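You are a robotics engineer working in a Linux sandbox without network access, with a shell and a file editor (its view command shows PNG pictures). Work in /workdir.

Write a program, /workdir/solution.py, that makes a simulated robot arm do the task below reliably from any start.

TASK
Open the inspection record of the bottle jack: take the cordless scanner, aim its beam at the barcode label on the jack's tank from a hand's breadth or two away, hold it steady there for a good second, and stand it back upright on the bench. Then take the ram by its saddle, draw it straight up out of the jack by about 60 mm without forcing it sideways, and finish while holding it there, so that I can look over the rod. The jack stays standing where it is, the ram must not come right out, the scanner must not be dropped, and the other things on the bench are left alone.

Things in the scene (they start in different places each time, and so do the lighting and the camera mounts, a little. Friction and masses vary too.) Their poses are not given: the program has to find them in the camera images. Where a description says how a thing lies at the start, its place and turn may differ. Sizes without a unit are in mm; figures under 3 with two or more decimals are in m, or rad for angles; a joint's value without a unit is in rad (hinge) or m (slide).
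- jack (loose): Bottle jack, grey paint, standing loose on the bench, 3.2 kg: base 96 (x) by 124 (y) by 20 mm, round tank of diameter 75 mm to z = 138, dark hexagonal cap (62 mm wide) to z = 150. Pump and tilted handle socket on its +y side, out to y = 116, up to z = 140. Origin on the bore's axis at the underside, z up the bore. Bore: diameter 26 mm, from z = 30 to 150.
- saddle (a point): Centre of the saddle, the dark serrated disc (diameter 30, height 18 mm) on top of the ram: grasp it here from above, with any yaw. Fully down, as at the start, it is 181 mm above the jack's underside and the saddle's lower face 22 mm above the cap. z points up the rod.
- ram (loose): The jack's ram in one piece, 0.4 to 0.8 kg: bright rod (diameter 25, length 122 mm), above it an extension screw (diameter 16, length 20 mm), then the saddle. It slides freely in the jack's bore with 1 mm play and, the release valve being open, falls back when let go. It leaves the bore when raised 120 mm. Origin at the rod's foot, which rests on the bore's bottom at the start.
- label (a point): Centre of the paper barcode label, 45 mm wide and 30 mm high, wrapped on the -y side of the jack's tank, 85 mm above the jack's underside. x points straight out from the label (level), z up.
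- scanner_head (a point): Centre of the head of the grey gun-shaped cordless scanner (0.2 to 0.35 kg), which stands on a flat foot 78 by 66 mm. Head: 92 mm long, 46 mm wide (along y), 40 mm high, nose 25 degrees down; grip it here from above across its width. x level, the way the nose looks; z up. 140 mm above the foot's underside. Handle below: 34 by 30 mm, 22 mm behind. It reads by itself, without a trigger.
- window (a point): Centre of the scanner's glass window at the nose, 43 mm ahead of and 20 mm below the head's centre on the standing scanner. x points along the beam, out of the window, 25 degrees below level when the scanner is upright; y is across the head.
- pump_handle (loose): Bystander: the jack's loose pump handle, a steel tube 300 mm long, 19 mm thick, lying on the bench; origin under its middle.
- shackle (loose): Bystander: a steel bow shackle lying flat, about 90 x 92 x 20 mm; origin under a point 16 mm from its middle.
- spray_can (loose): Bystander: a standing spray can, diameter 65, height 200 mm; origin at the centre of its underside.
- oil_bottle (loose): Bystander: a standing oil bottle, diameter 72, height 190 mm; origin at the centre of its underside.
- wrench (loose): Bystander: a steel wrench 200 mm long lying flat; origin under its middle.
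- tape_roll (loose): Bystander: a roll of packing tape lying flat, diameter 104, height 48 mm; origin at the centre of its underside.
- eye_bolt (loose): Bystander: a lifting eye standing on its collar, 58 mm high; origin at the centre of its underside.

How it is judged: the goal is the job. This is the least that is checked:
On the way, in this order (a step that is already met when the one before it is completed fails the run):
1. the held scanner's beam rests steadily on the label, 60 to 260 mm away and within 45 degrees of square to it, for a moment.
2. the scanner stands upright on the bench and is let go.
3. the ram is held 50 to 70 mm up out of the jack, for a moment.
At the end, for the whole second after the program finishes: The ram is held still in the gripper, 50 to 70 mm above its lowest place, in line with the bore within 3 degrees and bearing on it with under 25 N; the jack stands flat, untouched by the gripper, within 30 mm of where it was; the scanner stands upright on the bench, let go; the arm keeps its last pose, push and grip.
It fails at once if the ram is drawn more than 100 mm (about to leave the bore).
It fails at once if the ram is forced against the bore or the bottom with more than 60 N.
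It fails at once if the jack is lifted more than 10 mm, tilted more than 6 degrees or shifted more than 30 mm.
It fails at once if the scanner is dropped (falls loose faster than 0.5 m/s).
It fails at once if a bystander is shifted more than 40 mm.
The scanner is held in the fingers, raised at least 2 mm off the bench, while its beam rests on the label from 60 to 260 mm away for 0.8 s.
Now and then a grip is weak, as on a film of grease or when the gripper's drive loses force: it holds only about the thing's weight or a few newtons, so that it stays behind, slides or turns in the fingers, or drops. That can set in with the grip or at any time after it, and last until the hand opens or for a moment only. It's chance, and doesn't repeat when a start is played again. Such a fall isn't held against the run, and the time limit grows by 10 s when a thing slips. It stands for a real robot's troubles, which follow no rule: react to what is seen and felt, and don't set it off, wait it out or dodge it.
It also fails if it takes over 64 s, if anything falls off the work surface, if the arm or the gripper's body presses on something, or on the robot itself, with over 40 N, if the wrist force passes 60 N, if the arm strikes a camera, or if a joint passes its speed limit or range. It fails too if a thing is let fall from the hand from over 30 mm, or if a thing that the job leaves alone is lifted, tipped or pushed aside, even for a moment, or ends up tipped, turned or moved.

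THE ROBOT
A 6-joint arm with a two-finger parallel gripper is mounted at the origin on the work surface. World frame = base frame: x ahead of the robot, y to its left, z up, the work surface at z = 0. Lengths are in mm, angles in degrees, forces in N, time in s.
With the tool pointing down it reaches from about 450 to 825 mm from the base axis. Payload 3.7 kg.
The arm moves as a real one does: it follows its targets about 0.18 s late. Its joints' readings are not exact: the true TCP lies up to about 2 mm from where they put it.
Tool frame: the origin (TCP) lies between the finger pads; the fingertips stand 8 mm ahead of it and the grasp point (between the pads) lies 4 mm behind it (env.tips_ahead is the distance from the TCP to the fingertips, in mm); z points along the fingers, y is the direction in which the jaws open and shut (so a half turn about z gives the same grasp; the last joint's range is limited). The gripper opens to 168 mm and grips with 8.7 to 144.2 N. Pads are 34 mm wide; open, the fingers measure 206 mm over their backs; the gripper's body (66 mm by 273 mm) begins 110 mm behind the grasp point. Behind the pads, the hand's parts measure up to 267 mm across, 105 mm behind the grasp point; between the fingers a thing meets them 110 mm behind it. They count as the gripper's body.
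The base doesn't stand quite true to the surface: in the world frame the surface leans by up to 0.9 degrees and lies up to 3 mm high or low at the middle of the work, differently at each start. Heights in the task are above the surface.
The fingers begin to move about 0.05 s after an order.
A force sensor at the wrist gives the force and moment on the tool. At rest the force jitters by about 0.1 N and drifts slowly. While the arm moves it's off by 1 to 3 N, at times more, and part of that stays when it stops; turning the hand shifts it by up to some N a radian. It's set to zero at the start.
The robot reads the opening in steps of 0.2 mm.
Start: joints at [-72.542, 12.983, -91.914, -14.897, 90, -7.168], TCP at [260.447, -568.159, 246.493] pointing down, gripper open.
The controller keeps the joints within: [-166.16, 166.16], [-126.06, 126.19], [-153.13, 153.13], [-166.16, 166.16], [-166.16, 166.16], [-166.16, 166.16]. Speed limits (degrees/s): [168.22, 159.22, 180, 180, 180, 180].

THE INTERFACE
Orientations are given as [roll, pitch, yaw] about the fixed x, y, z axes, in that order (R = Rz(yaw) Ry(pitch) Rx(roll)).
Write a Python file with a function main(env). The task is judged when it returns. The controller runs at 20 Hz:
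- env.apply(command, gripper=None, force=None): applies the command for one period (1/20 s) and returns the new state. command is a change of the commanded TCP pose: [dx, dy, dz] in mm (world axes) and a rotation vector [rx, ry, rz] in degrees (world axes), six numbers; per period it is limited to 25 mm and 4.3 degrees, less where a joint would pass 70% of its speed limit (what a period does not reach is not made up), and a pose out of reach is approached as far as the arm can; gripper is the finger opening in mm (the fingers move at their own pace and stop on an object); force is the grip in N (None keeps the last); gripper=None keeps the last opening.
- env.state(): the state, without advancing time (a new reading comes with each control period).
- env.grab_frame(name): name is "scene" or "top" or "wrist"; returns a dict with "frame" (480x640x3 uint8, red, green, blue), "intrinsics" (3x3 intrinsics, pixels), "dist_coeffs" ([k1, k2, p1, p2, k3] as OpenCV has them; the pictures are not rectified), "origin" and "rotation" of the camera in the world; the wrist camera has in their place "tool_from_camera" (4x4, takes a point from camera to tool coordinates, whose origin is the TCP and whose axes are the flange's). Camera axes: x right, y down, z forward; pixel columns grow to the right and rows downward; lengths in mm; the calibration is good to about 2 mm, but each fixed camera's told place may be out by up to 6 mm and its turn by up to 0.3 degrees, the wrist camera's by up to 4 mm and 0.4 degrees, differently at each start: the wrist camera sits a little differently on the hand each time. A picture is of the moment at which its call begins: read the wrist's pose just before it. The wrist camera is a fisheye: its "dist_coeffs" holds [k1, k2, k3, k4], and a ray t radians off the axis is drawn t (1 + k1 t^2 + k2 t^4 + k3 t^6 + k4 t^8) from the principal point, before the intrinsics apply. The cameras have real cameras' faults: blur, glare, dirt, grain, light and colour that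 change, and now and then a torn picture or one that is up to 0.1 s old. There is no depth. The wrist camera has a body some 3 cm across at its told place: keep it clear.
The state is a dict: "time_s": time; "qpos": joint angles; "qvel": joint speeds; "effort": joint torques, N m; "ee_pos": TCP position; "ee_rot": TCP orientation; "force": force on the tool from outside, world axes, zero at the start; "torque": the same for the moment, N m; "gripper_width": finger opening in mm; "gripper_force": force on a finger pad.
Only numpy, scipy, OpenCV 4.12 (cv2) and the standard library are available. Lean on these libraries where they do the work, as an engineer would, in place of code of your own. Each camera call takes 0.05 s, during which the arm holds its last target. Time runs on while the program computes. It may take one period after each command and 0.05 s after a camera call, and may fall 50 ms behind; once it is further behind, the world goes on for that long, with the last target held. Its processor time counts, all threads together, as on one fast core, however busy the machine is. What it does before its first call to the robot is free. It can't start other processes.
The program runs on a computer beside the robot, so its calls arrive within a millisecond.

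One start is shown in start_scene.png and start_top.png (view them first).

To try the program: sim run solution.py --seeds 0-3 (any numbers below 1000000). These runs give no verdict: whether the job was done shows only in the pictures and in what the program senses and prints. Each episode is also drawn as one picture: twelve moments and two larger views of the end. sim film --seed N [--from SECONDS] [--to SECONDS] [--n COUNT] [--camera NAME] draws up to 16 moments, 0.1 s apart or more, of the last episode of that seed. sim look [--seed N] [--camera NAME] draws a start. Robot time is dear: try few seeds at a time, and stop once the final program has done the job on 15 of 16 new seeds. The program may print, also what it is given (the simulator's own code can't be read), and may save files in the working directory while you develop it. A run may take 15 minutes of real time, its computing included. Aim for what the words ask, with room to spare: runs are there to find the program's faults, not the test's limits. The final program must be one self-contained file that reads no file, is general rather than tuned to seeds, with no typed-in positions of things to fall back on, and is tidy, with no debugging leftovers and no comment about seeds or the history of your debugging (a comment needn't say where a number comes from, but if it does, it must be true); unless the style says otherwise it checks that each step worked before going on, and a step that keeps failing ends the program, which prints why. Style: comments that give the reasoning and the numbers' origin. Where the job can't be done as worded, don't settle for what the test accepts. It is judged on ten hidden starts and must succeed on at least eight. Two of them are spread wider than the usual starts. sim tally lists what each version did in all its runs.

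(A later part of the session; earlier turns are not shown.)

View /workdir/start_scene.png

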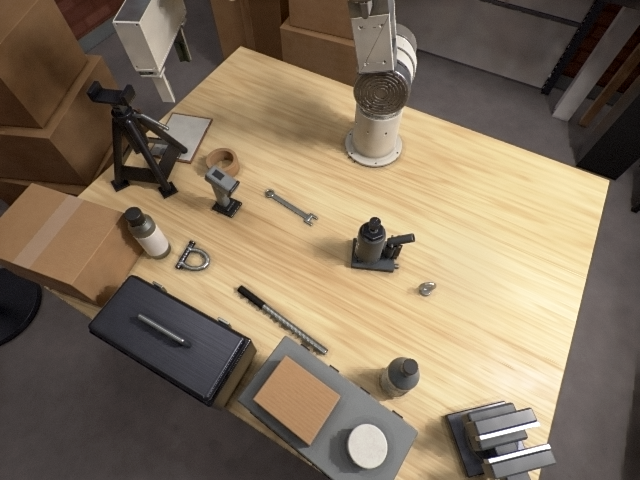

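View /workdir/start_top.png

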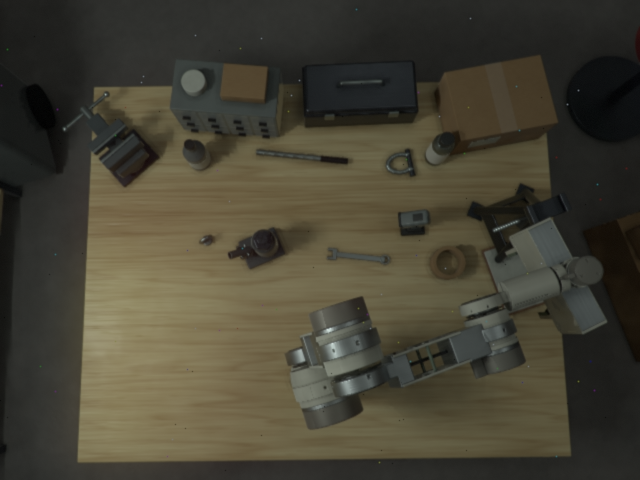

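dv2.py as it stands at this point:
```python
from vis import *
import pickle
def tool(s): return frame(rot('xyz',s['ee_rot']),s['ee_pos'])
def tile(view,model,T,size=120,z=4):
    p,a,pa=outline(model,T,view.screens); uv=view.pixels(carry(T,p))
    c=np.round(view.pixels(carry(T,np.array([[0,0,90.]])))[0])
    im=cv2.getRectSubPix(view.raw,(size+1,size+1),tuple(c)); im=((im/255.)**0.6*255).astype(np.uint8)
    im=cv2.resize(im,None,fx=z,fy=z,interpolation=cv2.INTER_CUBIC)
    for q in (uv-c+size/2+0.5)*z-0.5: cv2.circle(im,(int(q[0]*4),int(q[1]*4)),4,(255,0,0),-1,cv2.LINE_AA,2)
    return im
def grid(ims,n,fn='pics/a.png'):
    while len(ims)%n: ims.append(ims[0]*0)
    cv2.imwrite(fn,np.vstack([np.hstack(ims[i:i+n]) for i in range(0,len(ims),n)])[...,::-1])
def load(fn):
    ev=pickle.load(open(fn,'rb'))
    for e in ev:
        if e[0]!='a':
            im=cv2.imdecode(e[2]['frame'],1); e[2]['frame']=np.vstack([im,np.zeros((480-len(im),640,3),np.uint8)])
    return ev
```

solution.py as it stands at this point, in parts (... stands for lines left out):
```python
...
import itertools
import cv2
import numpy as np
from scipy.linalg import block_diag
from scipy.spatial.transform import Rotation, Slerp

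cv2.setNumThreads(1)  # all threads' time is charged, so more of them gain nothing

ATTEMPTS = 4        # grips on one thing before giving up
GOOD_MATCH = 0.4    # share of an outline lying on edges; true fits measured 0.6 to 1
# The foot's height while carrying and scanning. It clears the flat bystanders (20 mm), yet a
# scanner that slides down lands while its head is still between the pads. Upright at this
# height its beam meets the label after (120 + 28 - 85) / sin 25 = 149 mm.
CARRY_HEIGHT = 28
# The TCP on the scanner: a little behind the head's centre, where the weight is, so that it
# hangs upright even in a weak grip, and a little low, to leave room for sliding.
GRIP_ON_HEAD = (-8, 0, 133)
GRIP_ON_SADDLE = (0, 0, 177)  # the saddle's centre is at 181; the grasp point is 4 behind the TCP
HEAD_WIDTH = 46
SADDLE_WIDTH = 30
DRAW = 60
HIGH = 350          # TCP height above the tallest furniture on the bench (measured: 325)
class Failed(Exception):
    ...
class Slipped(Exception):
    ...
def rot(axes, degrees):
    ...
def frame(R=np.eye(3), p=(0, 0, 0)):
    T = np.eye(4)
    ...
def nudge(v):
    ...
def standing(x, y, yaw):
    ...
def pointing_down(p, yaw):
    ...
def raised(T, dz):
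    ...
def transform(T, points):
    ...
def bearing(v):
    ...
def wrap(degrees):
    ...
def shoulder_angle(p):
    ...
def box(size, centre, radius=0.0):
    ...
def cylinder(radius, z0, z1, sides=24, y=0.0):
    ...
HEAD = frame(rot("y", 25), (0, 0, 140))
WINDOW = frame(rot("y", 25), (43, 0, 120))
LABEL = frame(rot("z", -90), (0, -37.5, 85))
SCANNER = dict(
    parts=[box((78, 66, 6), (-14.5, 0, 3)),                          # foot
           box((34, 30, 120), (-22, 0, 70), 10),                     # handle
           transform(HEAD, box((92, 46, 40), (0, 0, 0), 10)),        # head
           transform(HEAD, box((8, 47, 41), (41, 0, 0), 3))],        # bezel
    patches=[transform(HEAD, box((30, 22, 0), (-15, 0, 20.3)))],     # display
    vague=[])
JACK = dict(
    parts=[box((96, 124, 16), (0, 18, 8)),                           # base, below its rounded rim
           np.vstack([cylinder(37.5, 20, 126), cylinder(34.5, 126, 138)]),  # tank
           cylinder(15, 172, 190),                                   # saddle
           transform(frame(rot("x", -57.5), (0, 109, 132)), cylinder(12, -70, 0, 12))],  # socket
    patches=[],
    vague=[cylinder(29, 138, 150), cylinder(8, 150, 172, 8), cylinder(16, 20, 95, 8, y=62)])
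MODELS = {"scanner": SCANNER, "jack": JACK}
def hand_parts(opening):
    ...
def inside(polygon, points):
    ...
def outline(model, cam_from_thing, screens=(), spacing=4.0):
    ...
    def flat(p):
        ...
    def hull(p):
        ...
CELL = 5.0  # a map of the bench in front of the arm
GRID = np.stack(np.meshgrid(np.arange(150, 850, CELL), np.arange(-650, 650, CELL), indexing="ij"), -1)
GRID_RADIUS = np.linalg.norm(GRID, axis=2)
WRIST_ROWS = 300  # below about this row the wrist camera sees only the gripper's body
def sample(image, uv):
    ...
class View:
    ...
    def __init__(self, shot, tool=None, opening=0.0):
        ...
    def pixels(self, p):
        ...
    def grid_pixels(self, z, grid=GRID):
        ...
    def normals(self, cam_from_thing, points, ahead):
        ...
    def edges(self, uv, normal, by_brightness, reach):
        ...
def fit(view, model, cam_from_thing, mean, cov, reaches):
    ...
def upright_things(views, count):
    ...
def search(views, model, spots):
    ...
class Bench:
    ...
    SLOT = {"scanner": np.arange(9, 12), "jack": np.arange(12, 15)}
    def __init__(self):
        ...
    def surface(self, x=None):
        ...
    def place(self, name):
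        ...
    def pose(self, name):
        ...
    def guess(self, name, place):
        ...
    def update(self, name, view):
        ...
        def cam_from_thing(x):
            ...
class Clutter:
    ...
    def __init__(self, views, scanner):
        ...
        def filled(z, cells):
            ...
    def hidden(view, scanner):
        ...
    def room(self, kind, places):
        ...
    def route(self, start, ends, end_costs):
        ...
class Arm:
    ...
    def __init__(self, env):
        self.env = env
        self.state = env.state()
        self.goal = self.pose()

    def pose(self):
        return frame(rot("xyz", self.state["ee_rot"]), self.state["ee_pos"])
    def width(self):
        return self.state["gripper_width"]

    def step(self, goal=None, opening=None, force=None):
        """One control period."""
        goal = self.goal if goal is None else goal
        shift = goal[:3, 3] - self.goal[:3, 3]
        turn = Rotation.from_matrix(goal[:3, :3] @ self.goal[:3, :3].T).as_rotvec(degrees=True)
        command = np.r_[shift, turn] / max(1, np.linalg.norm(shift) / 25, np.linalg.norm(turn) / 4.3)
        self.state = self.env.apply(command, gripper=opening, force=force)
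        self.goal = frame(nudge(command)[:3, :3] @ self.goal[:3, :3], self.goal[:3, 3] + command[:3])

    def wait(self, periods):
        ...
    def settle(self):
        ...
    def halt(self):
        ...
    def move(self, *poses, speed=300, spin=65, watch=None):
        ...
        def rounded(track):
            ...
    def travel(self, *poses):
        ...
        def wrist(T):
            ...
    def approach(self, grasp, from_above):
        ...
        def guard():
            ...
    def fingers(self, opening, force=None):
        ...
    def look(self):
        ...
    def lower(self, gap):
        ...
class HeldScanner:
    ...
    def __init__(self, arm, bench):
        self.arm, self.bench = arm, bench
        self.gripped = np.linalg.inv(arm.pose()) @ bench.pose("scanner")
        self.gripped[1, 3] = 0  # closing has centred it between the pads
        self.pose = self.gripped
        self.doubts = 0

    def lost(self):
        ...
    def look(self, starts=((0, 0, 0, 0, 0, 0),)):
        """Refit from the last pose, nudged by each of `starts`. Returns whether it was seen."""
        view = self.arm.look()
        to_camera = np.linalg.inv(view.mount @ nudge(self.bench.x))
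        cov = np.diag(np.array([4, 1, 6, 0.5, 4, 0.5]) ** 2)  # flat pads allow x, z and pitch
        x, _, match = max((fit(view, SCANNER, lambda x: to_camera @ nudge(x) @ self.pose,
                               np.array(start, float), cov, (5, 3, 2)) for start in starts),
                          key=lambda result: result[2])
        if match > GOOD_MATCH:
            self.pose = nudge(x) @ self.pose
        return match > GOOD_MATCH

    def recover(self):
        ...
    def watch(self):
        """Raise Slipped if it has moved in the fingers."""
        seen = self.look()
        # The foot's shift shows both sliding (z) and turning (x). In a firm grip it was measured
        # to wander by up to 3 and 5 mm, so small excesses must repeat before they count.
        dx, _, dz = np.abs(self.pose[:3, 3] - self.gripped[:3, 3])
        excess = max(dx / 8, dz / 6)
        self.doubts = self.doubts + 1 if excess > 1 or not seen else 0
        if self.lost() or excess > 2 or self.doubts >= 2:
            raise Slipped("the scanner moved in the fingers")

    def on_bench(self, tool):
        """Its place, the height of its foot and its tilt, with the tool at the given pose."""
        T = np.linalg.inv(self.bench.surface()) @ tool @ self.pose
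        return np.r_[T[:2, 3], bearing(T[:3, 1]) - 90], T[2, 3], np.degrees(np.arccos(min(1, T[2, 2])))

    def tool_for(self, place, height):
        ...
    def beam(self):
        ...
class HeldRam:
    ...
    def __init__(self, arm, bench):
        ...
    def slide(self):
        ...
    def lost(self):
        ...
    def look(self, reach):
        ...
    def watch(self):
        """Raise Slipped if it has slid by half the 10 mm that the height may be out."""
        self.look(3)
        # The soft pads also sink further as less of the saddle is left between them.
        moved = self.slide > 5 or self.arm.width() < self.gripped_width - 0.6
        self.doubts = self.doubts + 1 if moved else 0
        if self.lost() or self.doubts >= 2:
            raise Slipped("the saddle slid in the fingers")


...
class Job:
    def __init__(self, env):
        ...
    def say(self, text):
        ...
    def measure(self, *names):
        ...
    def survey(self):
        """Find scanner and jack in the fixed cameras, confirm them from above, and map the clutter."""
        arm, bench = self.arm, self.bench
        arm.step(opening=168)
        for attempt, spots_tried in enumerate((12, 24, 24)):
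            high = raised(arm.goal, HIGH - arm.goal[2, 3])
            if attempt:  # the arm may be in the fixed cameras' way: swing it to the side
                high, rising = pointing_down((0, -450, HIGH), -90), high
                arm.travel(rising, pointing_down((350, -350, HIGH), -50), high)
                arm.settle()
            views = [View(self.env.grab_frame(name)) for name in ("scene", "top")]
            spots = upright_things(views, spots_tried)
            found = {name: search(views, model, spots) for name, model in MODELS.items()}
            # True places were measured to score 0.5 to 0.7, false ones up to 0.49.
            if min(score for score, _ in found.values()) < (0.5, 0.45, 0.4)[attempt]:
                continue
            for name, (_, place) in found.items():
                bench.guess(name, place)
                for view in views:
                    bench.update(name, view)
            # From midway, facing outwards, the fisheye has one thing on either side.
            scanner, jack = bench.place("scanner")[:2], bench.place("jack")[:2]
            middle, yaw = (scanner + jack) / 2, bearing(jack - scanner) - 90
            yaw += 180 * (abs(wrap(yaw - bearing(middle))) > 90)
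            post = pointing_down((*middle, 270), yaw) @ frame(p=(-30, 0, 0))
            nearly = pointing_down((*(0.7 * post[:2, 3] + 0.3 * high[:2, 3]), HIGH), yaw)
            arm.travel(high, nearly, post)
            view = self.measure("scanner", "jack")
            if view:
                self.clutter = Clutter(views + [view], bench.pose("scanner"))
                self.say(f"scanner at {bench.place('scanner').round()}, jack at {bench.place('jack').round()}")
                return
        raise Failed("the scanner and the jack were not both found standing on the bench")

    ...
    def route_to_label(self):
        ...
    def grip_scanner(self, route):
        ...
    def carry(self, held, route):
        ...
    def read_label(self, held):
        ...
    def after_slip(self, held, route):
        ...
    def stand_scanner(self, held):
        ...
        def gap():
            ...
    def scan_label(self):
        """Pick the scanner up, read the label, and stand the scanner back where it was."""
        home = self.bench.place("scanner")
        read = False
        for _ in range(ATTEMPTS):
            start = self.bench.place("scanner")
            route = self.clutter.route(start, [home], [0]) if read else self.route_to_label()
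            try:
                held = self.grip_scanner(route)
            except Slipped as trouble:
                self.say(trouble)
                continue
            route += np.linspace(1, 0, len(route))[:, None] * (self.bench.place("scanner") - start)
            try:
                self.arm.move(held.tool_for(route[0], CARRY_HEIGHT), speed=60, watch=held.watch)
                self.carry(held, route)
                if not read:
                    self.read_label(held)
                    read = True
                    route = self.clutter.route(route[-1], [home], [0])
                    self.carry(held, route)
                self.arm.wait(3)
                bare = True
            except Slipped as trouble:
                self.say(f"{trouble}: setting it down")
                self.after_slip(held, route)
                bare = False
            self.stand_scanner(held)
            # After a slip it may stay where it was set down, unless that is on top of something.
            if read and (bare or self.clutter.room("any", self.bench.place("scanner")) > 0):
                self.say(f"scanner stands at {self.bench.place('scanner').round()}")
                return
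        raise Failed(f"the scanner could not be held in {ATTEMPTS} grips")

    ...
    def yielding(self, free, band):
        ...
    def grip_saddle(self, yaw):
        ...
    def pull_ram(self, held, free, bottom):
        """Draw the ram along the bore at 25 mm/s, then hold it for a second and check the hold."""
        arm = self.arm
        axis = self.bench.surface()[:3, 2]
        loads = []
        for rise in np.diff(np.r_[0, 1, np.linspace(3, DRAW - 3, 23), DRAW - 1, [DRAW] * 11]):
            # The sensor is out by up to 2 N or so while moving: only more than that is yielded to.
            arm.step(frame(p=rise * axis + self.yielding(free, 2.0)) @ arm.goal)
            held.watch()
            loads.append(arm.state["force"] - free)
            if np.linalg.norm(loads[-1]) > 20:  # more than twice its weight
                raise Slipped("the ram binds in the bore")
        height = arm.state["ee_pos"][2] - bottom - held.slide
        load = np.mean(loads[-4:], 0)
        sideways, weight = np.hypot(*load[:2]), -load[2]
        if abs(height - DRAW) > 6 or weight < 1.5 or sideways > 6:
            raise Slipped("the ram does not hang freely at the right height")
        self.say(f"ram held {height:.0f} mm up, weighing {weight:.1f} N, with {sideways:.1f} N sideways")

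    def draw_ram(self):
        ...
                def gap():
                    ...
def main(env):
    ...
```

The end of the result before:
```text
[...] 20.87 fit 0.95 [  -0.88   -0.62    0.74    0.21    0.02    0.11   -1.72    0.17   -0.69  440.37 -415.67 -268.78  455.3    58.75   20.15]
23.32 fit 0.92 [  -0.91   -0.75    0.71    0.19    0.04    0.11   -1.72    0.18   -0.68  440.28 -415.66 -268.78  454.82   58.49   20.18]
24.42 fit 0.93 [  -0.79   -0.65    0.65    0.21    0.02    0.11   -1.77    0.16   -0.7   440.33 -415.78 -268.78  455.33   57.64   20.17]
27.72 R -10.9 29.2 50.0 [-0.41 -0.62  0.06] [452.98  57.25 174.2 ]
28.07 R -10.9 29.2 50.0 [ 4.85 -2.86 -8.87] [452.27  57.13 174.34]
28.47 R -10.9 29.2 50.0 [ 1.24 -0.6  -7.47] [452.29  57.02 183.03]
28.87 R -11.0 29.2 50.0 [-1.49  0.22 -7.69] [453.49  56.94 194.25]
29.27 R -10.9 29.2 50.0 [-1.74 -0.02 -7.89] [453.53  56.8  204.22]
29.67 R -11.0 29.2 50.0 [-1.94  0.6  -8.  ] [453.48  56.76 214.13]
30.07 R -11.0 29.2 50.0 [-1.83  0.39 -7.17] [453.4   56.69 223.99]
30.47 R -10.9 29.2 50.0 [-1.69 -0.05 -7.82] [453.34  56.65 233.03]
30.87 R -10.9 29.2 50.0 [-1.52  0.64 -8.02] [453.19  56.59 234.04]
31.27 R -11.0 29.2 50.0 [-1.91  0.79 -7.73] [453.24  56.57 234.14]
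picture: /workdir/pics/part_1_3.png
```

```bash
cd /workdir; python3 - <<'E'
s=open('solution.py').read()
s=s.replace('''        home = self.bench.place("scanner")
        read = False
''','''        home, read = None, False
''')
s=s.replace('''(self.bench.place("scanner") - start)
''','''(self.bench.place("scanner") - start)
            home = route[0] if home is None else home
''')
s=s.replace("np.r_[T[:2, 3], bearing(T[:3, 1]) - 90]","np.r_[T[:2, 3], wrap(bearing(T[:3, 1]) - 90)]")
open('solution.py','w').write(s)
E
cat solution.py rec.py > dev.py;  sim run dev.py --seeds 12-19 | grep -v drawn
```

```text
seed 12: ran (30.66 s, 1.81 s of it while the program computed)
  peaks (forces smoothed over 0.04 s; joint_speed as a share of its limit): {'wrist_N': 11.27, 'joint_speed': 0.32}
  printed:
      4.9 s  scanner at [ 623. -126.   93.], jack at [567. 185.  -2.]
     14.3 s  beam held on the label from 149 mm, 25 degrees off square, 1 mm from its centre
     19.0 s  scanner stands at [ 622. -125.   93.]
     29.2 s  ram held 60 mm up, weighing 6.1 N, with 0.7 N sideways
    REC data/r_23547269
seed 13: ran (33.47 s, 1.82 s of it while the program computed)
  peaks (forces smoothed over 0.04 s; joint_speed as a share of its limit): {'wrist_N': 10.75, 'joint_speed': 0.24}
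  printed:
      4.5 s  scanner at [ 495. -275.  113.], jack at [492. 243.   3.]
     15.1 s  beam held on the label from 152 mm, 25 degrees off square, 1 mm from its centre
     21.7 s  scanner stands at [ 496. -273.  112.]
     31.9 s  ram held 60 mm up, weighing 6.1 N, with 0.4 N sideways
    REC data/r_23553451
seed 14: ran (34.63 s, 2.68 s of it while the program computed)
  peaks (forces smoothed over 0.04 s; joint_speed as a share of its limit): {'wrist_N': 14.57, 'joint_speed': 0.31}
  printed:
      5.5 s  scanner at [ 440. -155.   59.], jack at [513. 116.  35.]
     15.7 s  beam held on the label from 148 mm, 26 degrees off square, 2 mm from its centre
     21.6 s  scanner stands at [ 442. -156.   59.]
     33.1 s  ram held 60 mm up, weighing 6.9 N, with 0.8 N sideways
    REC data/r_23561056
seed 15: ran (31.63 s, 2.13 s of it while the program computed)
  peaks (forces smoothed over 0.04 s; joint_speed as a share of its limit): {'wrist_N': 6.33, 'joint_speed': 0.28}
  printed:
      5.2 s  scanner at [ 585. -121.  115.], jack at [563. 241.  -9.]
     14.6 s  beam held on the label from 149 mm, 25 degrees off square, 3 mm from its centre
     20.1 s  scanner stands at [ 587. -124.  115.]
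     30.1 s  ram held 60 mm up, weighing 5.7 N, with 0.1 N sideways
    REC data/r_23545742
seed 16: ran (31.0 s, 1.6 s of it while the program computed)
  peaks (forces smoothed over 0.04 s; joint_speed as a share of its limit): {'wrist_N': 9.58, 'joint_speed': 0.31}
  printed:
      4.2 s  scanner at [ 481. -327.  104.], jack at [424.  96.   8.]
     14.1 s  beam held on the label from 151 mm, 25 degrees off square, 3 mm from its centre
     19.4 s  scanner stands at [ 483. -323.  104.]
     29.5 s  ram held 60 mm up, weighing 4.7 N, with 0.3 N sideways
    REC data/r_23642603
seed 17: ran (29.82 s, 1.77 s of it while the program computed)
  peaks (forces smoothed over 0.04 s; joint_speed as a share of its limit): {'wrist_N': 14.11, 'joint_speed': 0.31}
  printed:
      4.0 s  scanner at [ 425. -385.   98.], jack at [464. -53.   9.]
     13.3 s  beam held on the label from 151 mm, 25 degrees off square, 2 mm from its centre
     18.1 s  scanner stands at [ 426. -384.   98.]
     28.3 s  ram held 60 mm up, weighing 6.7 N, with 1.0 N sideways
    REC data/r_23641230
seed 18: ran (29.98 s, 1.53 s of it while the program computed)
  peaks (forces smoothed over 0.04 s; joint_speed as a share of its limit): {'wrist_N': 13.91, 'joint_speed': 0.29}
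  printed:
      4.2 s  scanner at [ 508. -295.   84.], jack at [609.  45.   7.]
     13.6 s  beam held on the label from 152 mm, 31 degrees off square, 5 mm from its centre
     18.1 s  scanner stands at [ 513. -290.   85.]
     28.5 s  ram held 60 mm up, weighing 7.6 N, with 0.5 N sideways
    REC data/r_23665482
seed 19: ran (34.05 s, 1.65 s of it while the program computed)
  peaks (forces smoothed over 0.04 s; joint_speed as a share of its limit): {'wrist_N': 11.19, 'joint_speed': 0.28}
  printed:
      4.3 s  scanner at [ 451. -263.   86.], jack at [445. 209.  -8.]
     15.5 s  beam held on the label from 149 mm, 34 degrees off square, 1 mm from its centre
     22.0 s  scanner stands at [ 453. -264.   86.]
     32.6 s  ram held 60 mm up, weighing 4.5 N, with 0.7 N sideways
    REC data/r_23673351
8 run
```

```bash
cd /workdir; cat > st.py <<'E'
import glob,re,numpy as np,sys
for f in sys.argv[1:]:
    L=[re.sub(r'[\[\]]',' ',l).split() for l in open(f)]
    S=np.array([[float(x) for x in l[2:8]] for l in L if l[1]=='S']); R=np.array([float(l[2]) for l in L if l[1]=='R'] or [0])
    print(f,'search',[round(float(re.findall(r'[\d.]+',l[2])[-1]),2) for l in L if l[1]=='search'],'fit',min(float(l[2]) for l in L if l[1]=='fit'),'S match',S[:,0].min(),'dx',S[:,1].min(),S[:,1].max(),'dz',S[:,3].min(),S[:,3].max(),'lasth',S[-1,4],'R',R.min(),R.max(),'tall',[l[-1][:4] for l in L if l[1]=='route'])
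E
python3 st.py data/r_*.txt
cat > inj.py <<'E'

_main2 = main
def main(env):
    import os
    class Inj:
        tips_ahead = 8
        def __init__(s): s.g = None; s.t0 = {}; s.until = -1; s.done = set(); s.p0 = None; s.perm = False; s.hold=None
        def state(s): return env.state()
        def grab_frame(s, n): return env.grab_frame(n)
        def apply(s, c, gripper=None, force=None):
            st = env.state(); t = st['time_s']
            if gripper is not None:
                s.g = gripper
                if gripper > 55: s.until = -1
            kind = 'S' if s.g == 36 and st['gripper_force'] > 25 else 'R' if s.g == 20 and st['gripper_force'] > 45 else None
            if kind and kind not in s.done:
                s.t0.setdefault(kind, t)
                delay, dur, w = FAULT[kind]
                if t - s.t0[kind] > delay: s.done.add(kind); s.until = t + dur; s.w = w; print('INJECT', kind, round(t, 2))
            return env.apply(c, gripper=s.w if t < s.until else s.g, force=force)
    _main2(Inj())
E
(cat solution.py rec.py inj.py; echo "FAULT={'S':(2.0,0.14,46.6),'R':(1.2,0.09,30.2)}") > devA.py
(cat solution.py rec.py inj.py; echo "FAULT={'S':(5.8,99,46.3),'R':(3.0,0.3,31)}") > devB.py
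sim run devA.py --seeds 13 & sim run devB.py --seeds 16; wait
```

```text
data/r_23404178.txt search [0.64, 0.7] fit 0.82 S match 0.88 dx -1.34 -0.85 dz -3.94 -1.64 lasth 3.9 R -11.4 -11.3 tall ['58.8', '58.8']
data/r_23413968.txt search [0.57, 0.65] fit 0.64 S match 0.86 dx -1.94 -1.56 dz -2.81 0.44 lasth 2.84 R -11.1 -10.9 tall ['0.0', '0.0']
data/r_23414318.txt search [0.67, 0.61] fit 0.8 S match 0.72 dx -1.68 -1.25 dz -4.28 -0.86 lasth 2.34 R -11.9 -11.7 tall ['46.7', '46.7']
data/r_23414436.txt search [0.65, 0.6] fit 0.76 S match 0.88 dx -1.94 -0.58 dz -3.27 3.28 lasth 2.68 R -12.4 -12.0 tall ['30.7', '30.7']
data/r_23545742.txt search [0.66, 0.56] fit 0.83 S match 0.72 dx -0.74 -0.41 dz -3.3 -1.67 lasth 3.06 R -11.3 -11.2 tall ['25.6', '25.0']
data/r_23547269.txt search [0.65, 0.69] fit 0.73 S match 0.88 dx -0.14 0.02 dz -3.79 -2.64 lasth 3.38 R -11.9 -11.7 tall ['88.2', '89.3']
data/r_23553451.txt search [0.57, 0.58] fit 0.72 S match 0.82 dx -1.83 -1.52 dz -2.05 -1.13 lasth 1.86 R -12.1 -11.8 tall ['31.7', '31.7']
data/r_23561056.txt search [0.72, 0.67] fit 0.79 S match 0.82 dx -1.7 1.31 dz -1.42 1.42 lasth 1.03 R -11.0 -10.8 tall ['78.2', '77.9']
data/r_23641230.txt search [0.57, 0.54] fit 0.7 S match 0.83 dx -1.59 -0.85 dz -4.58 -3.01 lasth 3.73 R -13.6 -11.5 tall ['45.8', '48.3']
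data/r_23642603.txt search [0.52, 0.55] fit 0.37 S match 0.89 dx -0.94 -0.69 dz -5.35 -3.65 lasth 5.1 R -11.9 -11.6 tall ['60.2', '62.9']
data/r_23665482.txt search [0.71, 0.6] fit 0.72 S match 0.62 dx -2.96 4.02 dz -5.17 20.39 lasth 4.63 R -13.1 -12.7 tall ['33.8', '33.5']
data/r_23673351.txt search [0.64, 0.57] fit 0.66 S match 0.9 dx -0.99 -0.43 dz -4.49 -2.99 lasth 4.38 R -12.6 -12.4 tall ['18.1', '18.1']
seed 16: ran (39.25 s, 1.55 s of it while the program computed)
  peaks (forces smoothed over 0.04 s; joint_speed as a share of its limit): {'wrist_N': 11.06, 'joint_speed': 0.31}
  printed:
      4.1 s  scanner at [ 481. -327.  104.], jack at [424.  96.   8.]
     14.0 s  beam held on the label from 151 mm, 25 degrees off square, 3 mm from its centre
    INJECT S 14.97
     15.2 s  the scanner moved in the fingers: setting it down
     18.6 s  scanner stands at [ 468. -213.  101.]
    INJECT R 28.02
     28.5 s  the saddle slid in the fingers: letting go to grip again
     37.8 s  ram held 60 mm up, weighing 4.5 N, with 0.5 N sideways
    REC data/r_23829096
seed 16 drawn, picture: /workdir/pics/film_31_16.png
1 run
seed 13: ran (58.94 s, 2.09 s of it while the program computed)
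  peaks (forces smoothed over 0.04 s; joint_speed as a share of its limit): {'wrist_N': 10.99, 'joint_speed': 0.24}
  printed:
      4.6 s  scanner at [ 495. -275.  113.], jack at [492. 243.   3.]
    INJECT S 11.53
     11.7 s  the scanner moved in the fingers: setting it down
     25.1 s  beam held on the label from 150 mm, 25 degrees off square, 0 mm from its centre
     32.0 s  scanner stands at [ 496. -273.  112.]
    INJECT R 39.57
     39.8 s  the saddle slid in the fingers: letting go to grip again
     46.2 s  the saddle slid in the fingers: letting go to grip again
     57.3 s  ram held 60 mm up, weighing 6.5 N, with 1.4 N sideways
    REC data/r_23862578
seed 13 drawn, picture: /workdir/pics/film_30_13.png
1 run
```

```bash
cd /workdir; echo A; awk '($1>11.2&&$1<17)||($1>39.2&&$1<52)' data/r_23862578.txt | awk '{if($1>41&&$2=="R"&&n++%2)next;print}'| cut -c1-170; echo B; awk '($1>14.8&&$1<19)||($1>27.9&&$1<31)' data/r_23829096.txt | cut -c1-170; echo 18; awk '$2=="S"{if(n++%3&&$1<15.5)next;print}' data/r_23665482.txt | cut -c1-150; echo 16; head -9 data/r_23642603.txt
```

```text
A
11.23 S 0.84 [-1.79 -0.59 -1.42] [28.57  0.09] 45.8 30.0 [ 1.12  0.54 -4.22] [ 501.03 -225.79  158.31]
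11.33 S 0.83 [-1.79 -0.58 -1.37] [28.51  0.09] 45.8 30.0 [ 1.32  1.99 -2.5 ] [ 501.17 -213.79  158.29]
11.43 S 0.83 [-1.78 -0.6  -1.57] [28.69  0.07] 45.8 30.0 [ 1.46  0.53 -3.45] [ 501.32 -201.81  158.28]
11.53 S 0.85 [-1.79 -0.62 -1.74] [28.86  0.04] 45.8 30.0 [ 0.06  1.27 -3.62] [ 501.47 -189.8   158.29]
11.63 S 0.85 [-1.79 -0.63 -1.7 ] [28.82  0.04] 45.8 30.0 [ 0.36  1.68 -3.55] [ 501.61 -177.84  158.29]
11.73 S 0.76 [-0.03  0.8  20.85] [6.75 0.51] 46.5 0.0 [-0.41 -1.3  -0.32] [ 502.12 -166.03  158.74]
12.03 S 0.35 [18.24  1.78 34.71] [-5.98  3.09] 45.8 29.9 [ 0.66 -2.2  -3.83] [ 502.45 -161.41  159.59]
12.78 S 0.33 [17.62  1.68 31.69] [5.23 3.48] 45.8 29.9 [ 0.17  0.49 -3.32] [ 503.27 -171.2   168.2 ]
13.53 S 0.86 [17.19  1.79 28.17] [9.66 0.49] 45.8 14.9 [-0.02 -0.02 -3.24] [ 501.43 -161.57  168.6 ]
13.63 S 0.87 [16.56  1.87 26.81] [10.94  0.78] 45.8 14.9 [ 0.08  0.51 -3.36] [ 501.34 -161.82  168.52]
13.73 S 0.85 [16.78  1.87 26.52] [10.98  0.67] 45.8 14.9 [ 0.33  0.32 -2.33] [ 501.47 -162.    168.26]
13.83 S 0.86 [16.82  1.84 26.31] [9.74 0.67] 45.8 14.9 [ 0.85  0.32 -2.65] [ 501.44 -162.02  166.8 ]
13.93 S 0.86 [16.82  1.83 26.31] [7.69 0.73] 45.8 14.9 [ 0.14  0.39 -3.05] [ 501.13 -161.88  164.77]
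14.03 S 0.86 [16.8   1.84 26.28] [6.3  0.78] 45.8 14.9 [ 0.06  0.37 -3.16] [ 501.   -161.82  163.36]
14.13 S 0.86 [16.93  1.83 26.38] [5.58 0.72] 45.8 14.9 [-0.04  0.2  -3.09] [ 501.12 -161.85  162.73]
14.23 S 0.86 [16.8   1.83 26.32] [5.13 0.74] 45.8 14.9 [ 0.23  0.47 -3.09] [ 501.18 -161.9   162.22]
14.33 S 0.87 [16.98  1.85 26.4 ] [4.49 0.67] 45.8 14.9 [ 0.22  0.42 -3.52] [ 501.18 -161.93  161.65]
14.43 S 0.86 [16.88  1.82 26.42] [3.78 0.71] 45.8 14.9 [ 0.66  0.48 -3.13] [ 501.12 -161.92  160.97]
14.53 S 0.86 [16.83  1.81 26.41] [3.17 0.72] 45.8 14.9 [ 0.28  0.34 -3.47] [ 501.14 -161.9   160.35]
14.63 S 0.84 [16.87  1.82 26.31] [2.63 0.72] 45.8 14.9 [ 0.54  0.38 -3.46] [ 501.11 -161.92  159.71]
14.73 S 0.85 [16.88  1.8  26.35] [2.01 0.71] 45.8 14.9 [ 0.37  0.25 -3.58] [ 501.12 -161.93  159.12]
14.83 S 0.83 [16.83  1.82 26.35] [1.42 0.73] 45.8 14.9 [-0.32  0.92 -1.49] [ 501.14 -161.89  158.54]
14.93 S 0.84 [17.04  1.81 26.44] [1.08 0.61] 45.8 15.0 [-2.58  2.52  5.37] [ 501.39 -162.03  158.28]
16.68 fit 0.95 [  -2.1    -1.25    1.65    0.11   -0.33    0.06   -1.08    0.05    0.48  503.35 -176.43  103.33  492.96  245.77    2.76]
16.77 route [ 503. -176.  103.  503.  -73.   98.  503.   30.   93.] [56. 55. 50. 48. 47. 46. 46. 47. 49. 50. 52. 53. 54. 55. 56. 57. 57. 59. 60. 62. 67. 72. 78. 85. 92.] 
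39.27 R -12.0 29.2 50.0 [ 0.31 -1.15 -5.87] [493.67 242.94 186.04]
39.37 R -12.0 29.2 50.0 [ 0.99 -1.05 -6.26] [493.92 243.05 188.73]
39.47 R -12.0 29.2 50.0 [ 0.54 -1.11 -6.52] [494.01 243.06 191.26]
39.57 R -11.9 29.2 50.0 [-0.09 -1.7  -6.22] [494.06 243.09 193.76]
39.67 R -11.9 29.2 50.0 [ 0.52 -1.74 -6.74] [494.1  243.07 196.25]
39.77 R -12.0 30.1 0.0 [ 0.63 -1.01 -0.18] [494.57 243.22 199.21]
39.87 R 10.3 22.4 0.0 [ 0.41 -1.    0.53] [494.88 243.33 202.16]
40.17 R 13.6 20.0 0.0 [ 1.01 -0.92  0.23] [495.43 243.33 204.73]
42.27 fit 0.91 [  -1.63   -1.4     2.18    0.06   -0.45    0.02   -0.86    0.17    0.43  496.15 -272.06  112.41  492.43  243.67    2.73]
45.57 R -12.6 29.6 16.4 [ 1.08 -1.56 -0.29] [493.54 243.08 176.17]
45.72 R -12.6 29.6 16.4 [ 1.04 -1.81 -0.45] [493.56 243.03 176.16]
45.92 R -12.0 29.6 16.4 [ 1.95 -2.11 -1.99] [492.88 242.83 176.16]
46.12 R -5.8 29.6 16.4 [ 1.24 -1.83 -1.25] [493.18 242.95 181.11]
46.52 R -0.8 29.4 16.4 [ 0.82 -1.73  2.69] [494.34 243.31 187.1 ]
46.72 R -3.6 29.4 16.4 [ 1.07 -1.74  1.92] [493.72 243.08 185.01]
46.92 R -5.3 29.6 16.4 [ 1.32 -1.81  1.99] [493.6  242.84 183.55]
47.12 R -6.5 29.6 16.4 [ 1.49 -1.74  1.61] [493.58 242.7  182.19]
47.32 R -7.6 29.6 16.4 [ 1.2  -1.64  1.91] [493.58 242.66 180.99]
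47.52 R -8.9 29.6 16.4 [ 1.21 -1.56  1.96] [493.59 242.65 179.78]
47.72 R -10.1 29.6 16.4 [ 1.16 -1.67  1.86] [493.58 242.63 178.58]
49.97 fit 0.91 [  -1.48   -1.3     2.29    0.07   -0.48    0.02   -0.83    0.18    0.41  496.19 -272.    112.41  492.41  243.85    2.74]
B
14.87 S 0.91 [-0.89 -0.46 -4.45] [28.46  0.11] 45.8 30.0 [ 0.1   0.22 -3.93] [ 461.35 -177.93  158.1 ]
14.97 S 0.92 [-0.88 -0.47 -4.53] [28.73  0.1 ] 45.8 30.0 [-1.02 -1.36 -3.13] [ 463.36 -189.65  158.39]
15.07 S 0.93 [-0.88 -0.45 -4.55] [28.86  0.09] 45.8 30.0 [-0.81 -1.23 -4.  ] [ 465.27 -201.38  158.59]
15.17 S 0.93 [-0.93 -0.45 -4.52] [28.98  0.08] 46.3 0.0 [-0.42 -0.5   0.54] [ 467.26 -213.25  158.86]
15.27 S 0.89 [-6.18 -0.37 13.82] [11.26  2.17] 46.3 0.3 [0.78 0.64 2.62] [ 469.79 -225.12  159.63]
15.57 S 0.06 [-12.86  -1.6   26.02] [-1.9   2.86] 46.3 0.7 [ 0.17  0.39 -0.44] [ 469.76 -229.39  158.73]
15.82 S 0.93 [-7.82  0.63 22.71] [3.8  0.31] 46.3 0.4 [ 0.27 -0.13  0.73] [ 470.57 -224.92  161.09]
15.92 S 0.93 [-7.24  0.6  22.12] [3.72 0.31] 46.3 0.4 [0.39 0.64 0.99] [ 470.32 -224.85  160.41]
16.02 S 0.89 [-7.79  0.14 22.65] [2.68 0.58] 46.3 0.4 [0.45 0.21 0.68] [ 470.13 -224.98  159.89]
16.12 S 0.91 [-7.65 -0.35 21.56] [3.15 0.13] 46.3 0.5 [0.43 0.23 0.94] [ 470.01 -225.14  159.27]
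16.22 S 0.95 [-7.85 -0.55 20.96] [3.08 0.28] 46.3 0.5 [0.46 0.41 0.94] [ 469.89 -225.25  158.6 ]
16.32 S 0.92 [-8.01 -0.59 20.86] [2.51 0.61] 46.3 0.5 [ 0.6  -0.18  0.87] [ 469.86 -225.2   157.93]
16.42 S 0.94 [-7.83 -0.61 19.61] [3.18 0.21] 46.3 0.5 [0.75 0.22 1.08] [ 469.86 -225.23  157.35]
16.52 S 0.94 [-7.82 -0.63 19.31] [2.86 0.24] 46.3 0.5 [0.8  0.35 0.99] [ 469.86 -225.21  156.73]
16.62 S 0.94 [-7.75 -0.6  18.62] [2.94 0.3 ] 46.3 0.5 [0.76 0.16 0.95] [ 469.85 -225.22  156.12]
16.72 S 0.88 [-7.78 -0.61 18.17] [2.8  0.52] 46.3 0.5 [ 0.65 -0.04  1.08] [ 469.86 -225.22  155.54]
16.82 S 0.9 [-7.58 -0.54 16.72] [3.65 0.2 ] 46.3 0.5 [0.65 0.07 1.12] [ 469.83 -225.24  154.93]
16.92 S 0.92 [-7.54 -0.55 16.11] [3.66 0.27] 46.3 0.5 [ 0.79 -0.12  1.22] [ 469.84 -225.21  154.32]
17.02 S 0.9 [-7.49 -0.52 15.51] [3.71 0.17] 46.3 0.5 [ 0.68 -0.09  0.96] [ 469.88 -225.25  153.78]
17.12 S 0.92 [-7.58 -0.5  15.63] [2.96 0.58] 46.3 0.5 [0.64 0.19 1.08] [ 469.83 -225.22  153.15]
18.67 fit 0.95 [   0.09   -2.03    2.45    0.33   -0.24   -0.03    0.2    -0.48    0.09  467.58 -212.58  100.81  426.39   97.77    7.57]
27.92 R -11.8 28.9 50.0 [ 1.49  0.98 -4.25] [426.71  97.03 235.  ]
28.02 R -11.8 28.9 50.0 [ 1.    0.78 -4.46] [426.73  97.04 235.89]
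28.12 R -11.8 28.9 50.0 [ 1.21  0.59 -4.53] [426.59  97.03 235.95]
28.22 R -11.8 30.8 0.0 [1.24 1.04 0.05] [426.86  97.1  236.38]
28.32 R -11.8 31.1 0.0 [1.21 0.9  0.1 ] [426.96  97.13 236.59]
28.42 R -11.8 31.1 0.0 [ 1.16  0.78 -0.08] [426.98  97.12 236.6 ]
28.52 R -11.8 22.9 0.0 [ 1.14  0.94 -0.04] [426.97  97.1  236.59]
28.82 R -11.8 20.0 0.0 [1.22 1.02 0.11] [426.95  97.14 236.74]
30.87 fit 0.89 [   0.56   -1.58    3.05    0.41   -0.31   -0.05    0.53   -0.47    0.08  467.59 -212.61  100.86  426.47   94.87    7.54]
18
9.44 S 0.82 [-0.32 -0.17 -4.19] [4.21 0.43] 45.8 30.0 [0.41 0.46 1.48] [ 508.66 -300.17  131.67]
9.74 S 0.8 [-0.28 -0.36 -4.96] [7.31 0.71] 45.8 30.0 [ 0.15  0.65 -4.48] [ 507.26 -299.1   133.96]
10.04 S 0.8 [-0.57 -0.42 -4.73] [25.96  0.57] 45.8 30.0 [ 0.6   0.41 -2.37] [ 508.84 -300.32  152.88]
10.34 S 0.82 [-0.51 -0.42 -4.34] [32.04  0.46] 45.8 30.0 [ 0.22 -0.04 -2.72] [ 508.87 -300.17  159.37]
10.64 S 0.77 [-0.56 -0.43 -4.25] [28.69  0.1 ] 45.8 30.0 [ 0.54  1.41 -2.84] [ 516.49 -286.11  156.26]
10.94 S 0.81 [-0.59 -0.43 -4.13] [27.03  0.14] 45.8 30.0 [ 1.59  0.4  -2.43] [ 534.04 -255.97  154.92]
11.24 S 0.75 [ 0.29 -0.63 -4.35] [27.54  0.41] 45.8 30.0 [ 1.5  -0.1  -2.24] [ 552.46 -225.67  155.41]
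11.54 S 0.79 [ 0.15 -0.77 -3.71] [26.87  0.46] 45.8 30.0 [ 1.23  1.51 -2.12] [ 570.74 -195.    155.59]
11.84 S 0.68 [ 0.79 -0.81 -3.31] [26.29  0.71] 45.8 30.0 [ 0.91  1.25 -2.97] [ 581.72 -176.17  155.53]
12.14 S 0.69 [ 0.68 -0.81 -3.47] [26.82  0.69] 45.8 30.0 [ 0.4   0.37 -2.81] [ 582.51 -175.42  155.91]
12.44 S 0.69 [ 0.57 -0.88 -3.54] [26.74  0.63] 45.8 30.0 [ 0.26  0.37 -2.95] [ 582.64 -174.93  155.76]
12.74 S 0.68 [ 0.3  -0.9  -3.61] [26.8   0.52] 45.8 30.0 [ 0.13  0.59 -2.77] [ 582.69 -174.79  155.76]
13.04 S 0.63 [ 0.57 -0.89 -3.28] [26.51  0.62] 45.8 30.0 [ 0.29  0.22 -2.79] [ 582.7  -174.82  155.8 ]
13.34 S 0.66 [ 0.63 -0.97 -3.3 ] [26.51  0.68] 45.8 30.0 [ 0.31  0.39 -2.74] [ 582.7  -174.81  155.78]
13.64 S 0.68 [ 0.62 -1.01 -2.99] [26.21  0.65] 45.8 30.0 [ 0.26  0.37 -2.7 ] [ 582.69 -174.8   155.78]
13.94 S 0.64 [ 1.91 -1.02 -2.58] [25.31  0.83] 45.8 30.0 [ 0.71  1.43 -2.93] [ 581.64 -175.25  155.24]
14.24 S 0.73 [ 0.1  -1.02 -2.76] [28.12  0.06] 45.8 30.0 [-0.02 -1.3  -2.94] [ 569.21 -197.72  157.71]
14.54 S 0.76 [-0.48 -0.85 -3.67] [28.79  0.38] 45.8 30.0 [ 0.05 -1.02 -1.81] [ 550.71 -228.23  157.25]
14.84 S 0.8 [-0.46 -0.7  -4.39] [29.52  0.47] 45.8 30.0 [-0.86 -0.02 -2.82] [ 532.48 -258.87  157.06]
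15.14 S 0.79 [-0.51 -0.57 -4.66] [29.81  0.5 ] 45.8 30.0 [ 0.12 -1.04 -2.11] [ 514.88 -288.44  156.88]
15.64 S 0.81 [-0.56 -0.48 -4.55] [29.7   0.57] 46.0 15.0 [ 0.48  0.35 -2.86] [ 508.49 -299.    156.8 ]
15.74 S 0.82 [-0.62 -0.57 -3.91] [29.12  0.6 ] 46.0 15.0 [ 0.19  0.22 -2.04] [ 508.4  -299.24  156.86]
15.84 S 0.78 [-2.4   0.16 16.12] [8.76 0.84] 46.0 15.0 [0.45 0.26 2.51] [ 509.1  -299.9   156.57]
16.19 S 0.74 [-1.73 -0.25 14.43] [8.75 0.42] 46.0 15.0 [ 0.6   0.32 -1.19] [ 508.71 -299.82  154.86]
16.29 S 0.83 [-2.93 -0.31 19.58] [5.55 0.57] 46.0 15.0 [ 0.35  0.39 -1.19] [ 509.27 -300.27  156.83]
16.39 S 0.8 [-2.96 -0.23 20.39] [4.63 0.49] 46.0 15.0 [0.49 1.11 1.41] [ 509.53 -300.49  156.73]
16
0.73 search (np.float64(0.5179514580123754), (np.float64(480.0), np.float64(-325.0), 100))
1.41 search (np.float64(0.552924448765511), (np.float64(420.0), np.float64(95.0), 0))
1.41 fit 0.37 [   0.      0.      0.      0.      0.      0.     -0.55   -0.07    0.14  483.27 -321.29  105.16    0.      0.      0.  ]
1.41 fit 0.87 [   0.      0.      0.      0.      0.      0.     -0.28   -0.21   -0.23  479.23 -327.43  104.44    0.      0.      0.  ]
1.46 fit 0.77 [   0.      0.      0.      0.      0.      0.     -1.26   -0.23   -0.05  478.09 -327.85  104.52  427.19   97.83    7.11]
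1.46 fit 0.86 [   0.      0.      0.      0.      0.      0.     -1.58   -0.33   -0.18  478.87 -328.25  104.44  425.95   95.29    7.25]
4.21 fit 0.93 [   0.27    0.05    2.13    0.19   -0.1    -0.02   -0.26   -0.53   -0.    480.93 -326.87  104.32  425.46   94.57    7.34]
4.21 fit 0.95 [   0.65   -0.18    2.62    0.26   -0.09    0.04    0.05   -0.56    0.08  481.08 -326.8   104.23  424.4    95.84    7.51]
4.36 route [ 481. -327.  104.  467. -222.  101.  453. -118.   98.] [60. 68. 65. 57. 49. 41. 34. 28. 25. 23. 23. 25. 25. 26. 25. 27. 26. 27. 26. 26. 28. 28. 28. 28. 27.] 60.273552
```

```bash
cd /workdir; grep ' R ' data/r_23641230.txt | awk '{printf "%s ",$3}'; echo; grep ' S ' data/r_23414436.txt | tr -d '[]' | awk '{printf "%s ",$6}'; echo
cat > t5.py <<'E'
from dv2 import load,tool
import solution as S,glob,numpy as np
from solution import *
m=[];_f=S.fit
def f2(*a):
    r=_f(*a);m.append(round(float(r[2]),2));return r
S.fit=f2
for f in sorted(glob.glob('data/r_*.pkl'))[3:]:
    ev=load(f); e=[e for e in ev if e[0]=='wrist'][0]; w=View(e[2],tool(e[1]),168); F=[View(e[2]) for e in ev if e[0] in('scene','top')][:2]
    sp=upright_things(F,12); out=[]
    for n in MODELS:
        sc,p=search(F,MODELS[n],sp); p=np.array(p); c,s=np.cos(np.radians(p[2])),np.sin(np.radians(p[2]))
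        o=-22*np.array([c,s]) if n=='scanner' else 33*np.array([-s,c])
        r=[]
        for g in (p,np.r_[p[:2]+o,p[2]+180],p+(0,0,90),p+(30,0,0)):
            b=Bench();b.guess(n,g);[b.update(n,v) for v in F+[w]];r.append(m[-1])
        out.append((n,int(np.argmin(np.hypot(*(sp-p[:2]).T))),r))
    print(out)
E
OMP_NUM_THREADS=1 python3 t5.py
```

```text
-12.0 -11.6 -11.8 -11.8 -12.0 -11.7 -11.7 -13.6 -12.9 -12.6 -12.1 -11.9 -12.0 -11.9 -11.8 -11.8 -12.2 -11.8 -11.7 -11.5 -11.7 -11.7 -11.9 -11.8 -12.0 -11.9 -11.7 -11.9 -11.8 -11.8 -11.8 -11.9 -11.9 -11.9 -11.7 -11.8 -11.9 -11.9 
-2.6 -2.87 -3.27 -3.03 -3.03 -3.01 -2.84 0.03 1.71 2.27 1.6 2.49 1.78 2.37 2.16 2.66 2.58 3.28 2.49 2.76 2.56 2.96 2.29 2.68 2.44 2.42 2.55 2.42 2.3 1.79 2.11 2.09 1.94 2.25 1.89 1.93 1.98 2.03 1.91 2.19 1.86 1.87 1.85 1.83 1.91 1.89 2.41 2.03 1.91 1.87 1.81 1.86 2. 1.93 2.2 1.99 2.55 2.47 2.57 2.37 2.29 2.58 2.27 2.34 2.74 2.47 2.85 2.77 2.33 2.64 2.02 2.33 2.14 2.16 1.94 1.36 1.57 1.18 1.82 1.38 2.06 1.74 1.56 2.03 1.41 1.36 1.75 1.31 1.81 
[('scanner', 3, [0.94, 0.51, 0.33, 0.14]), ('jack', 0, [0.88, 0.6, 0.53, 0.14])]
[('scanner', 1, [0.77, 0.47, 0.22, 0.12]), ('jack', 0, [0.81, 0.46, 0.5, 0.14])]
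[('scanner', 2, [0.91, 0.47, 0.32, 0.05]), ('jack', 0, [0.84, 0.48, 0.45, 0.08])]
[('scanner', 2, [0.96, 0.49, 0.35, 0.96]), ('jack', 0, [0.84, 0.49, 0.48, 0.16])]
[('scanner', 1, [0.86, 0.39, 0.19, 0.2]), ('jack', 0, [0.94, 0.54, 0.65, 0.16])]
[('scanner', 1, [0.93, 0.63, 0.21, 0.17]), ('jack', 0, [0.95, 0.51, 0.6, 0.17])]
[('scanner', 1, [0.92, 0.39, 0.21, 0.23]), ('jack', 0, [0.87, 0.54, 0.45, 0.87])]
[('scanner', 2, [0.96, 0.64, 0.32, 0.96]), ('jack', 0, [0.93, 0.52, 0.47, 0.21])]
[('scanner', 7, [0.82, 0.38, 0.17, 0.81]), ('jack', 0, [0.82, 0.56, 0.53, 0.81])]
[('scanner', 5, [0.93, 0.48, 0.22, 0.15]), ('jack', 0, [0.94, 0.56, 0.66, 0.93])]
[('scanner', 1, [0.79, 0.39, 0.14, 0.09]), ('jack', 0, [0.72, 0.46, 0.49, 0.12])]
[('scanner', 1, [0.96, 0.59, 0.22, 0.09]), ('jack', 0, [0.94, 0.57, 0.54, 0.94])]
[('scanner', 5, [0.95, 0.49, 0.23, 0.16]), ('jack', 0, [0.94, 0.61, 0.66, 0.94])]
[('scanner', 1, [0.91, 0.4, 0.23, 0.23]), ('jack', 0, [0.86, 0.56, 0.42, 0.86])]
```

```bash
cd /workdir; python3 - <<'E'
s=open('solution.py').read()
def rep(a,b):
    global s
    assert s.count(a)==1,a
    s=s.replace(a,b)
rep("# share of an outline lying on edges; true fits measured 0.6 to 1","# share of an outline on edges; measured at the wrist: 0.6 to 1, misplaced about 0.2")
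rep('''        self.goal = self.pose()

''','''        self.goal = self.pose()
        self.grip = 0.0

''')
rep('''        return self.state["gripper_width"]

''','''        return self.state["gripper_width"]

    def grip_fails(self):
        """Whether the pads press less than ordered; a sound grip reads within 1% of the order."""
        return self.state["gripper_force"] < 0.85 * self.grip

''')
rep('''        self.state = self.env.apply(command, gripper=opening, force=force)
''','''        self.state = self.env.apply(command, gripper=opening, force=force)
        self.grip = force or self.grip
''')
rep('''        self.pose = self.gripped
        self.doubts = 0
''','''        self.fitted, self.bias, self.doubts = self.gripped, 0.0, 0
        # One camera judges distance poorly (measured: up to 5 mm out), but changes of it well.
        # The scanner still stands on the bench, so what the fit makes of z now is its bias.
        self.look()
        self.look()
        self.bias = np.clip(self.fitted[2, 3] - self.gripped[2, 3], -5, 2)

    @property
    def pose(self):
        return frame(p=(0, 0, -self.bias)) @ self.fitted
''')
rep("to_camera @ nudge(x) @ self.pose,","to_camera @ nudge(x) @ self.fitted,")
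rep("self.pose = nudge(x) @ self.pose","self.fitted = nudge(x) @ self.fitted")
rep('''        # to wander by up to 3 and 5 mm, so small excesses must repeat before they count.''','''        # to wander by up to about 3 and 5 mm, so small excesses must repeat before they count.''')
rep("excess = max(dx / 8, dz / 6)","excess = max(dx / 8, dz / 7)")
rep("if excess > 1 or not seen else 0","if excess > 1 or not seen or self.arm.grip_fails() else 0")
rep('"""Raise Slipped if it has moved in the fingers."""','"""Raise Slipped if it has moved in the fingers or the grip fails."""')
rep('Slipped("the scanner moved in the fingers")','Slipped("the grip on the scanner is slipping")')
rep("if moved else 0","if moved or self.arm.grip_fails() else 0")
rep('"""Raise Slipped if it has slid by half the 10 mm that the height may be out."""','"""Raise Slipped if it has slid by half the 10 mm that the height may be out, or the grip fails."""')
rep('Slipped("the saddle slid in the fingers")','Slipped("the grip on the saddle is slipping")')
rep("        loads = []\n","        loads, slides = [], []\n")
rep('''            loads.append(arm.state["force"] - free)
''','''            loads.append(arm.state["force"] - free)
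            slides.append(held.slide)
''')
rep('''        height = arm.state["ee_pos"][2] - bottom - held.slide
''','''        if np.median(slides[-3:]) - np.median(slides[-11:-8]) > 1:
            raise Slipped("the saddle is creeping down the pads")
        height = arm.state["ee_pos"][2] - bottom - held.slide
''')
rep("(0.5, 0.45, 0.4)[attempt]","(0.49, 0.45, 0.4)[attempt]")
open('solution.py','w').write(s)
E
(cat solution.py rec.py inj.py | sed 's/(0.49, 0.45, 0.4)\[attempt\]/(0.99, 0.45, 0.4)[attempt]/'; echo "FAULT={'S':(1.6,0.5,60),'R':(2.0,0.04,29.6)}") > devA.py
(cat solution.py rec.py inj.py; echo "FAULT={'S':(7.2,0.14,46.6),'R':(99,0.3,31)}") > devB.py
sim run devA.py --seeds 9 & sim run devB.py --seeds 7; wait
```

```text
seed 7: ran (53.09 s, 1.69 s of it while the program computed)
  peaks (forces smoothed over 0.04 s; joint_speed as a share of its limit): {'wrist_N': 8.12, 'joint_speed': 0.31}
  printed:
      4.1 s  scanner at [ 630. -304.   74.], jack at [523. 202.   1.]
     10.4 s  the grip on the scanner is slipping: setting it down
    INJECT S 18.29
     19.2 s  the grip on the scanner is slipping: setting it down
     33.2 s  beam held on the label from 150 mm, 25 degrees off square, 1 mm from its centre
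     40.5 s  scanner stands at [ 630. -303.   75.]
     51.4 s  ram held 60 mm up, weighing 5.9 N, with 0.7 N sideways
    REC data/r_24150116
seed 7 drawn, picture: /workdir/pics/film_32_7.png
1 run
seed 9: ran (56.13 s, 3.38 s of it while the program computed)
  peaks (forces smoothed over 0.04 s; joint_speed as a share of its limit): {'wrist_N': 22.76, 'joint_speed': 0.3}
  printed:
      8.5 s  scanner at [ 329. -357.   59.], jack at [538. 113.  31.]
    INJECT S 15.41
     15.6 s  the grip on the scanner is slipping: setting it down
     22.0 s  the grip on the scanner is slipping: setting it down
     35.0 s  beam held on the label from 149 mm, 26 degrees off square, 1 mm from its centre
     42.9 s  scanner stands at [ 332. -355.   59.]
    INJECT R 52.87
     54.5 s  ram held 60 mm up, weighing 6.3 N, with 0.1 N sideways
    REC data/r_24167042
seed 9 drawn, picture: /workdir/pics/film_33_9.png
1 run
```

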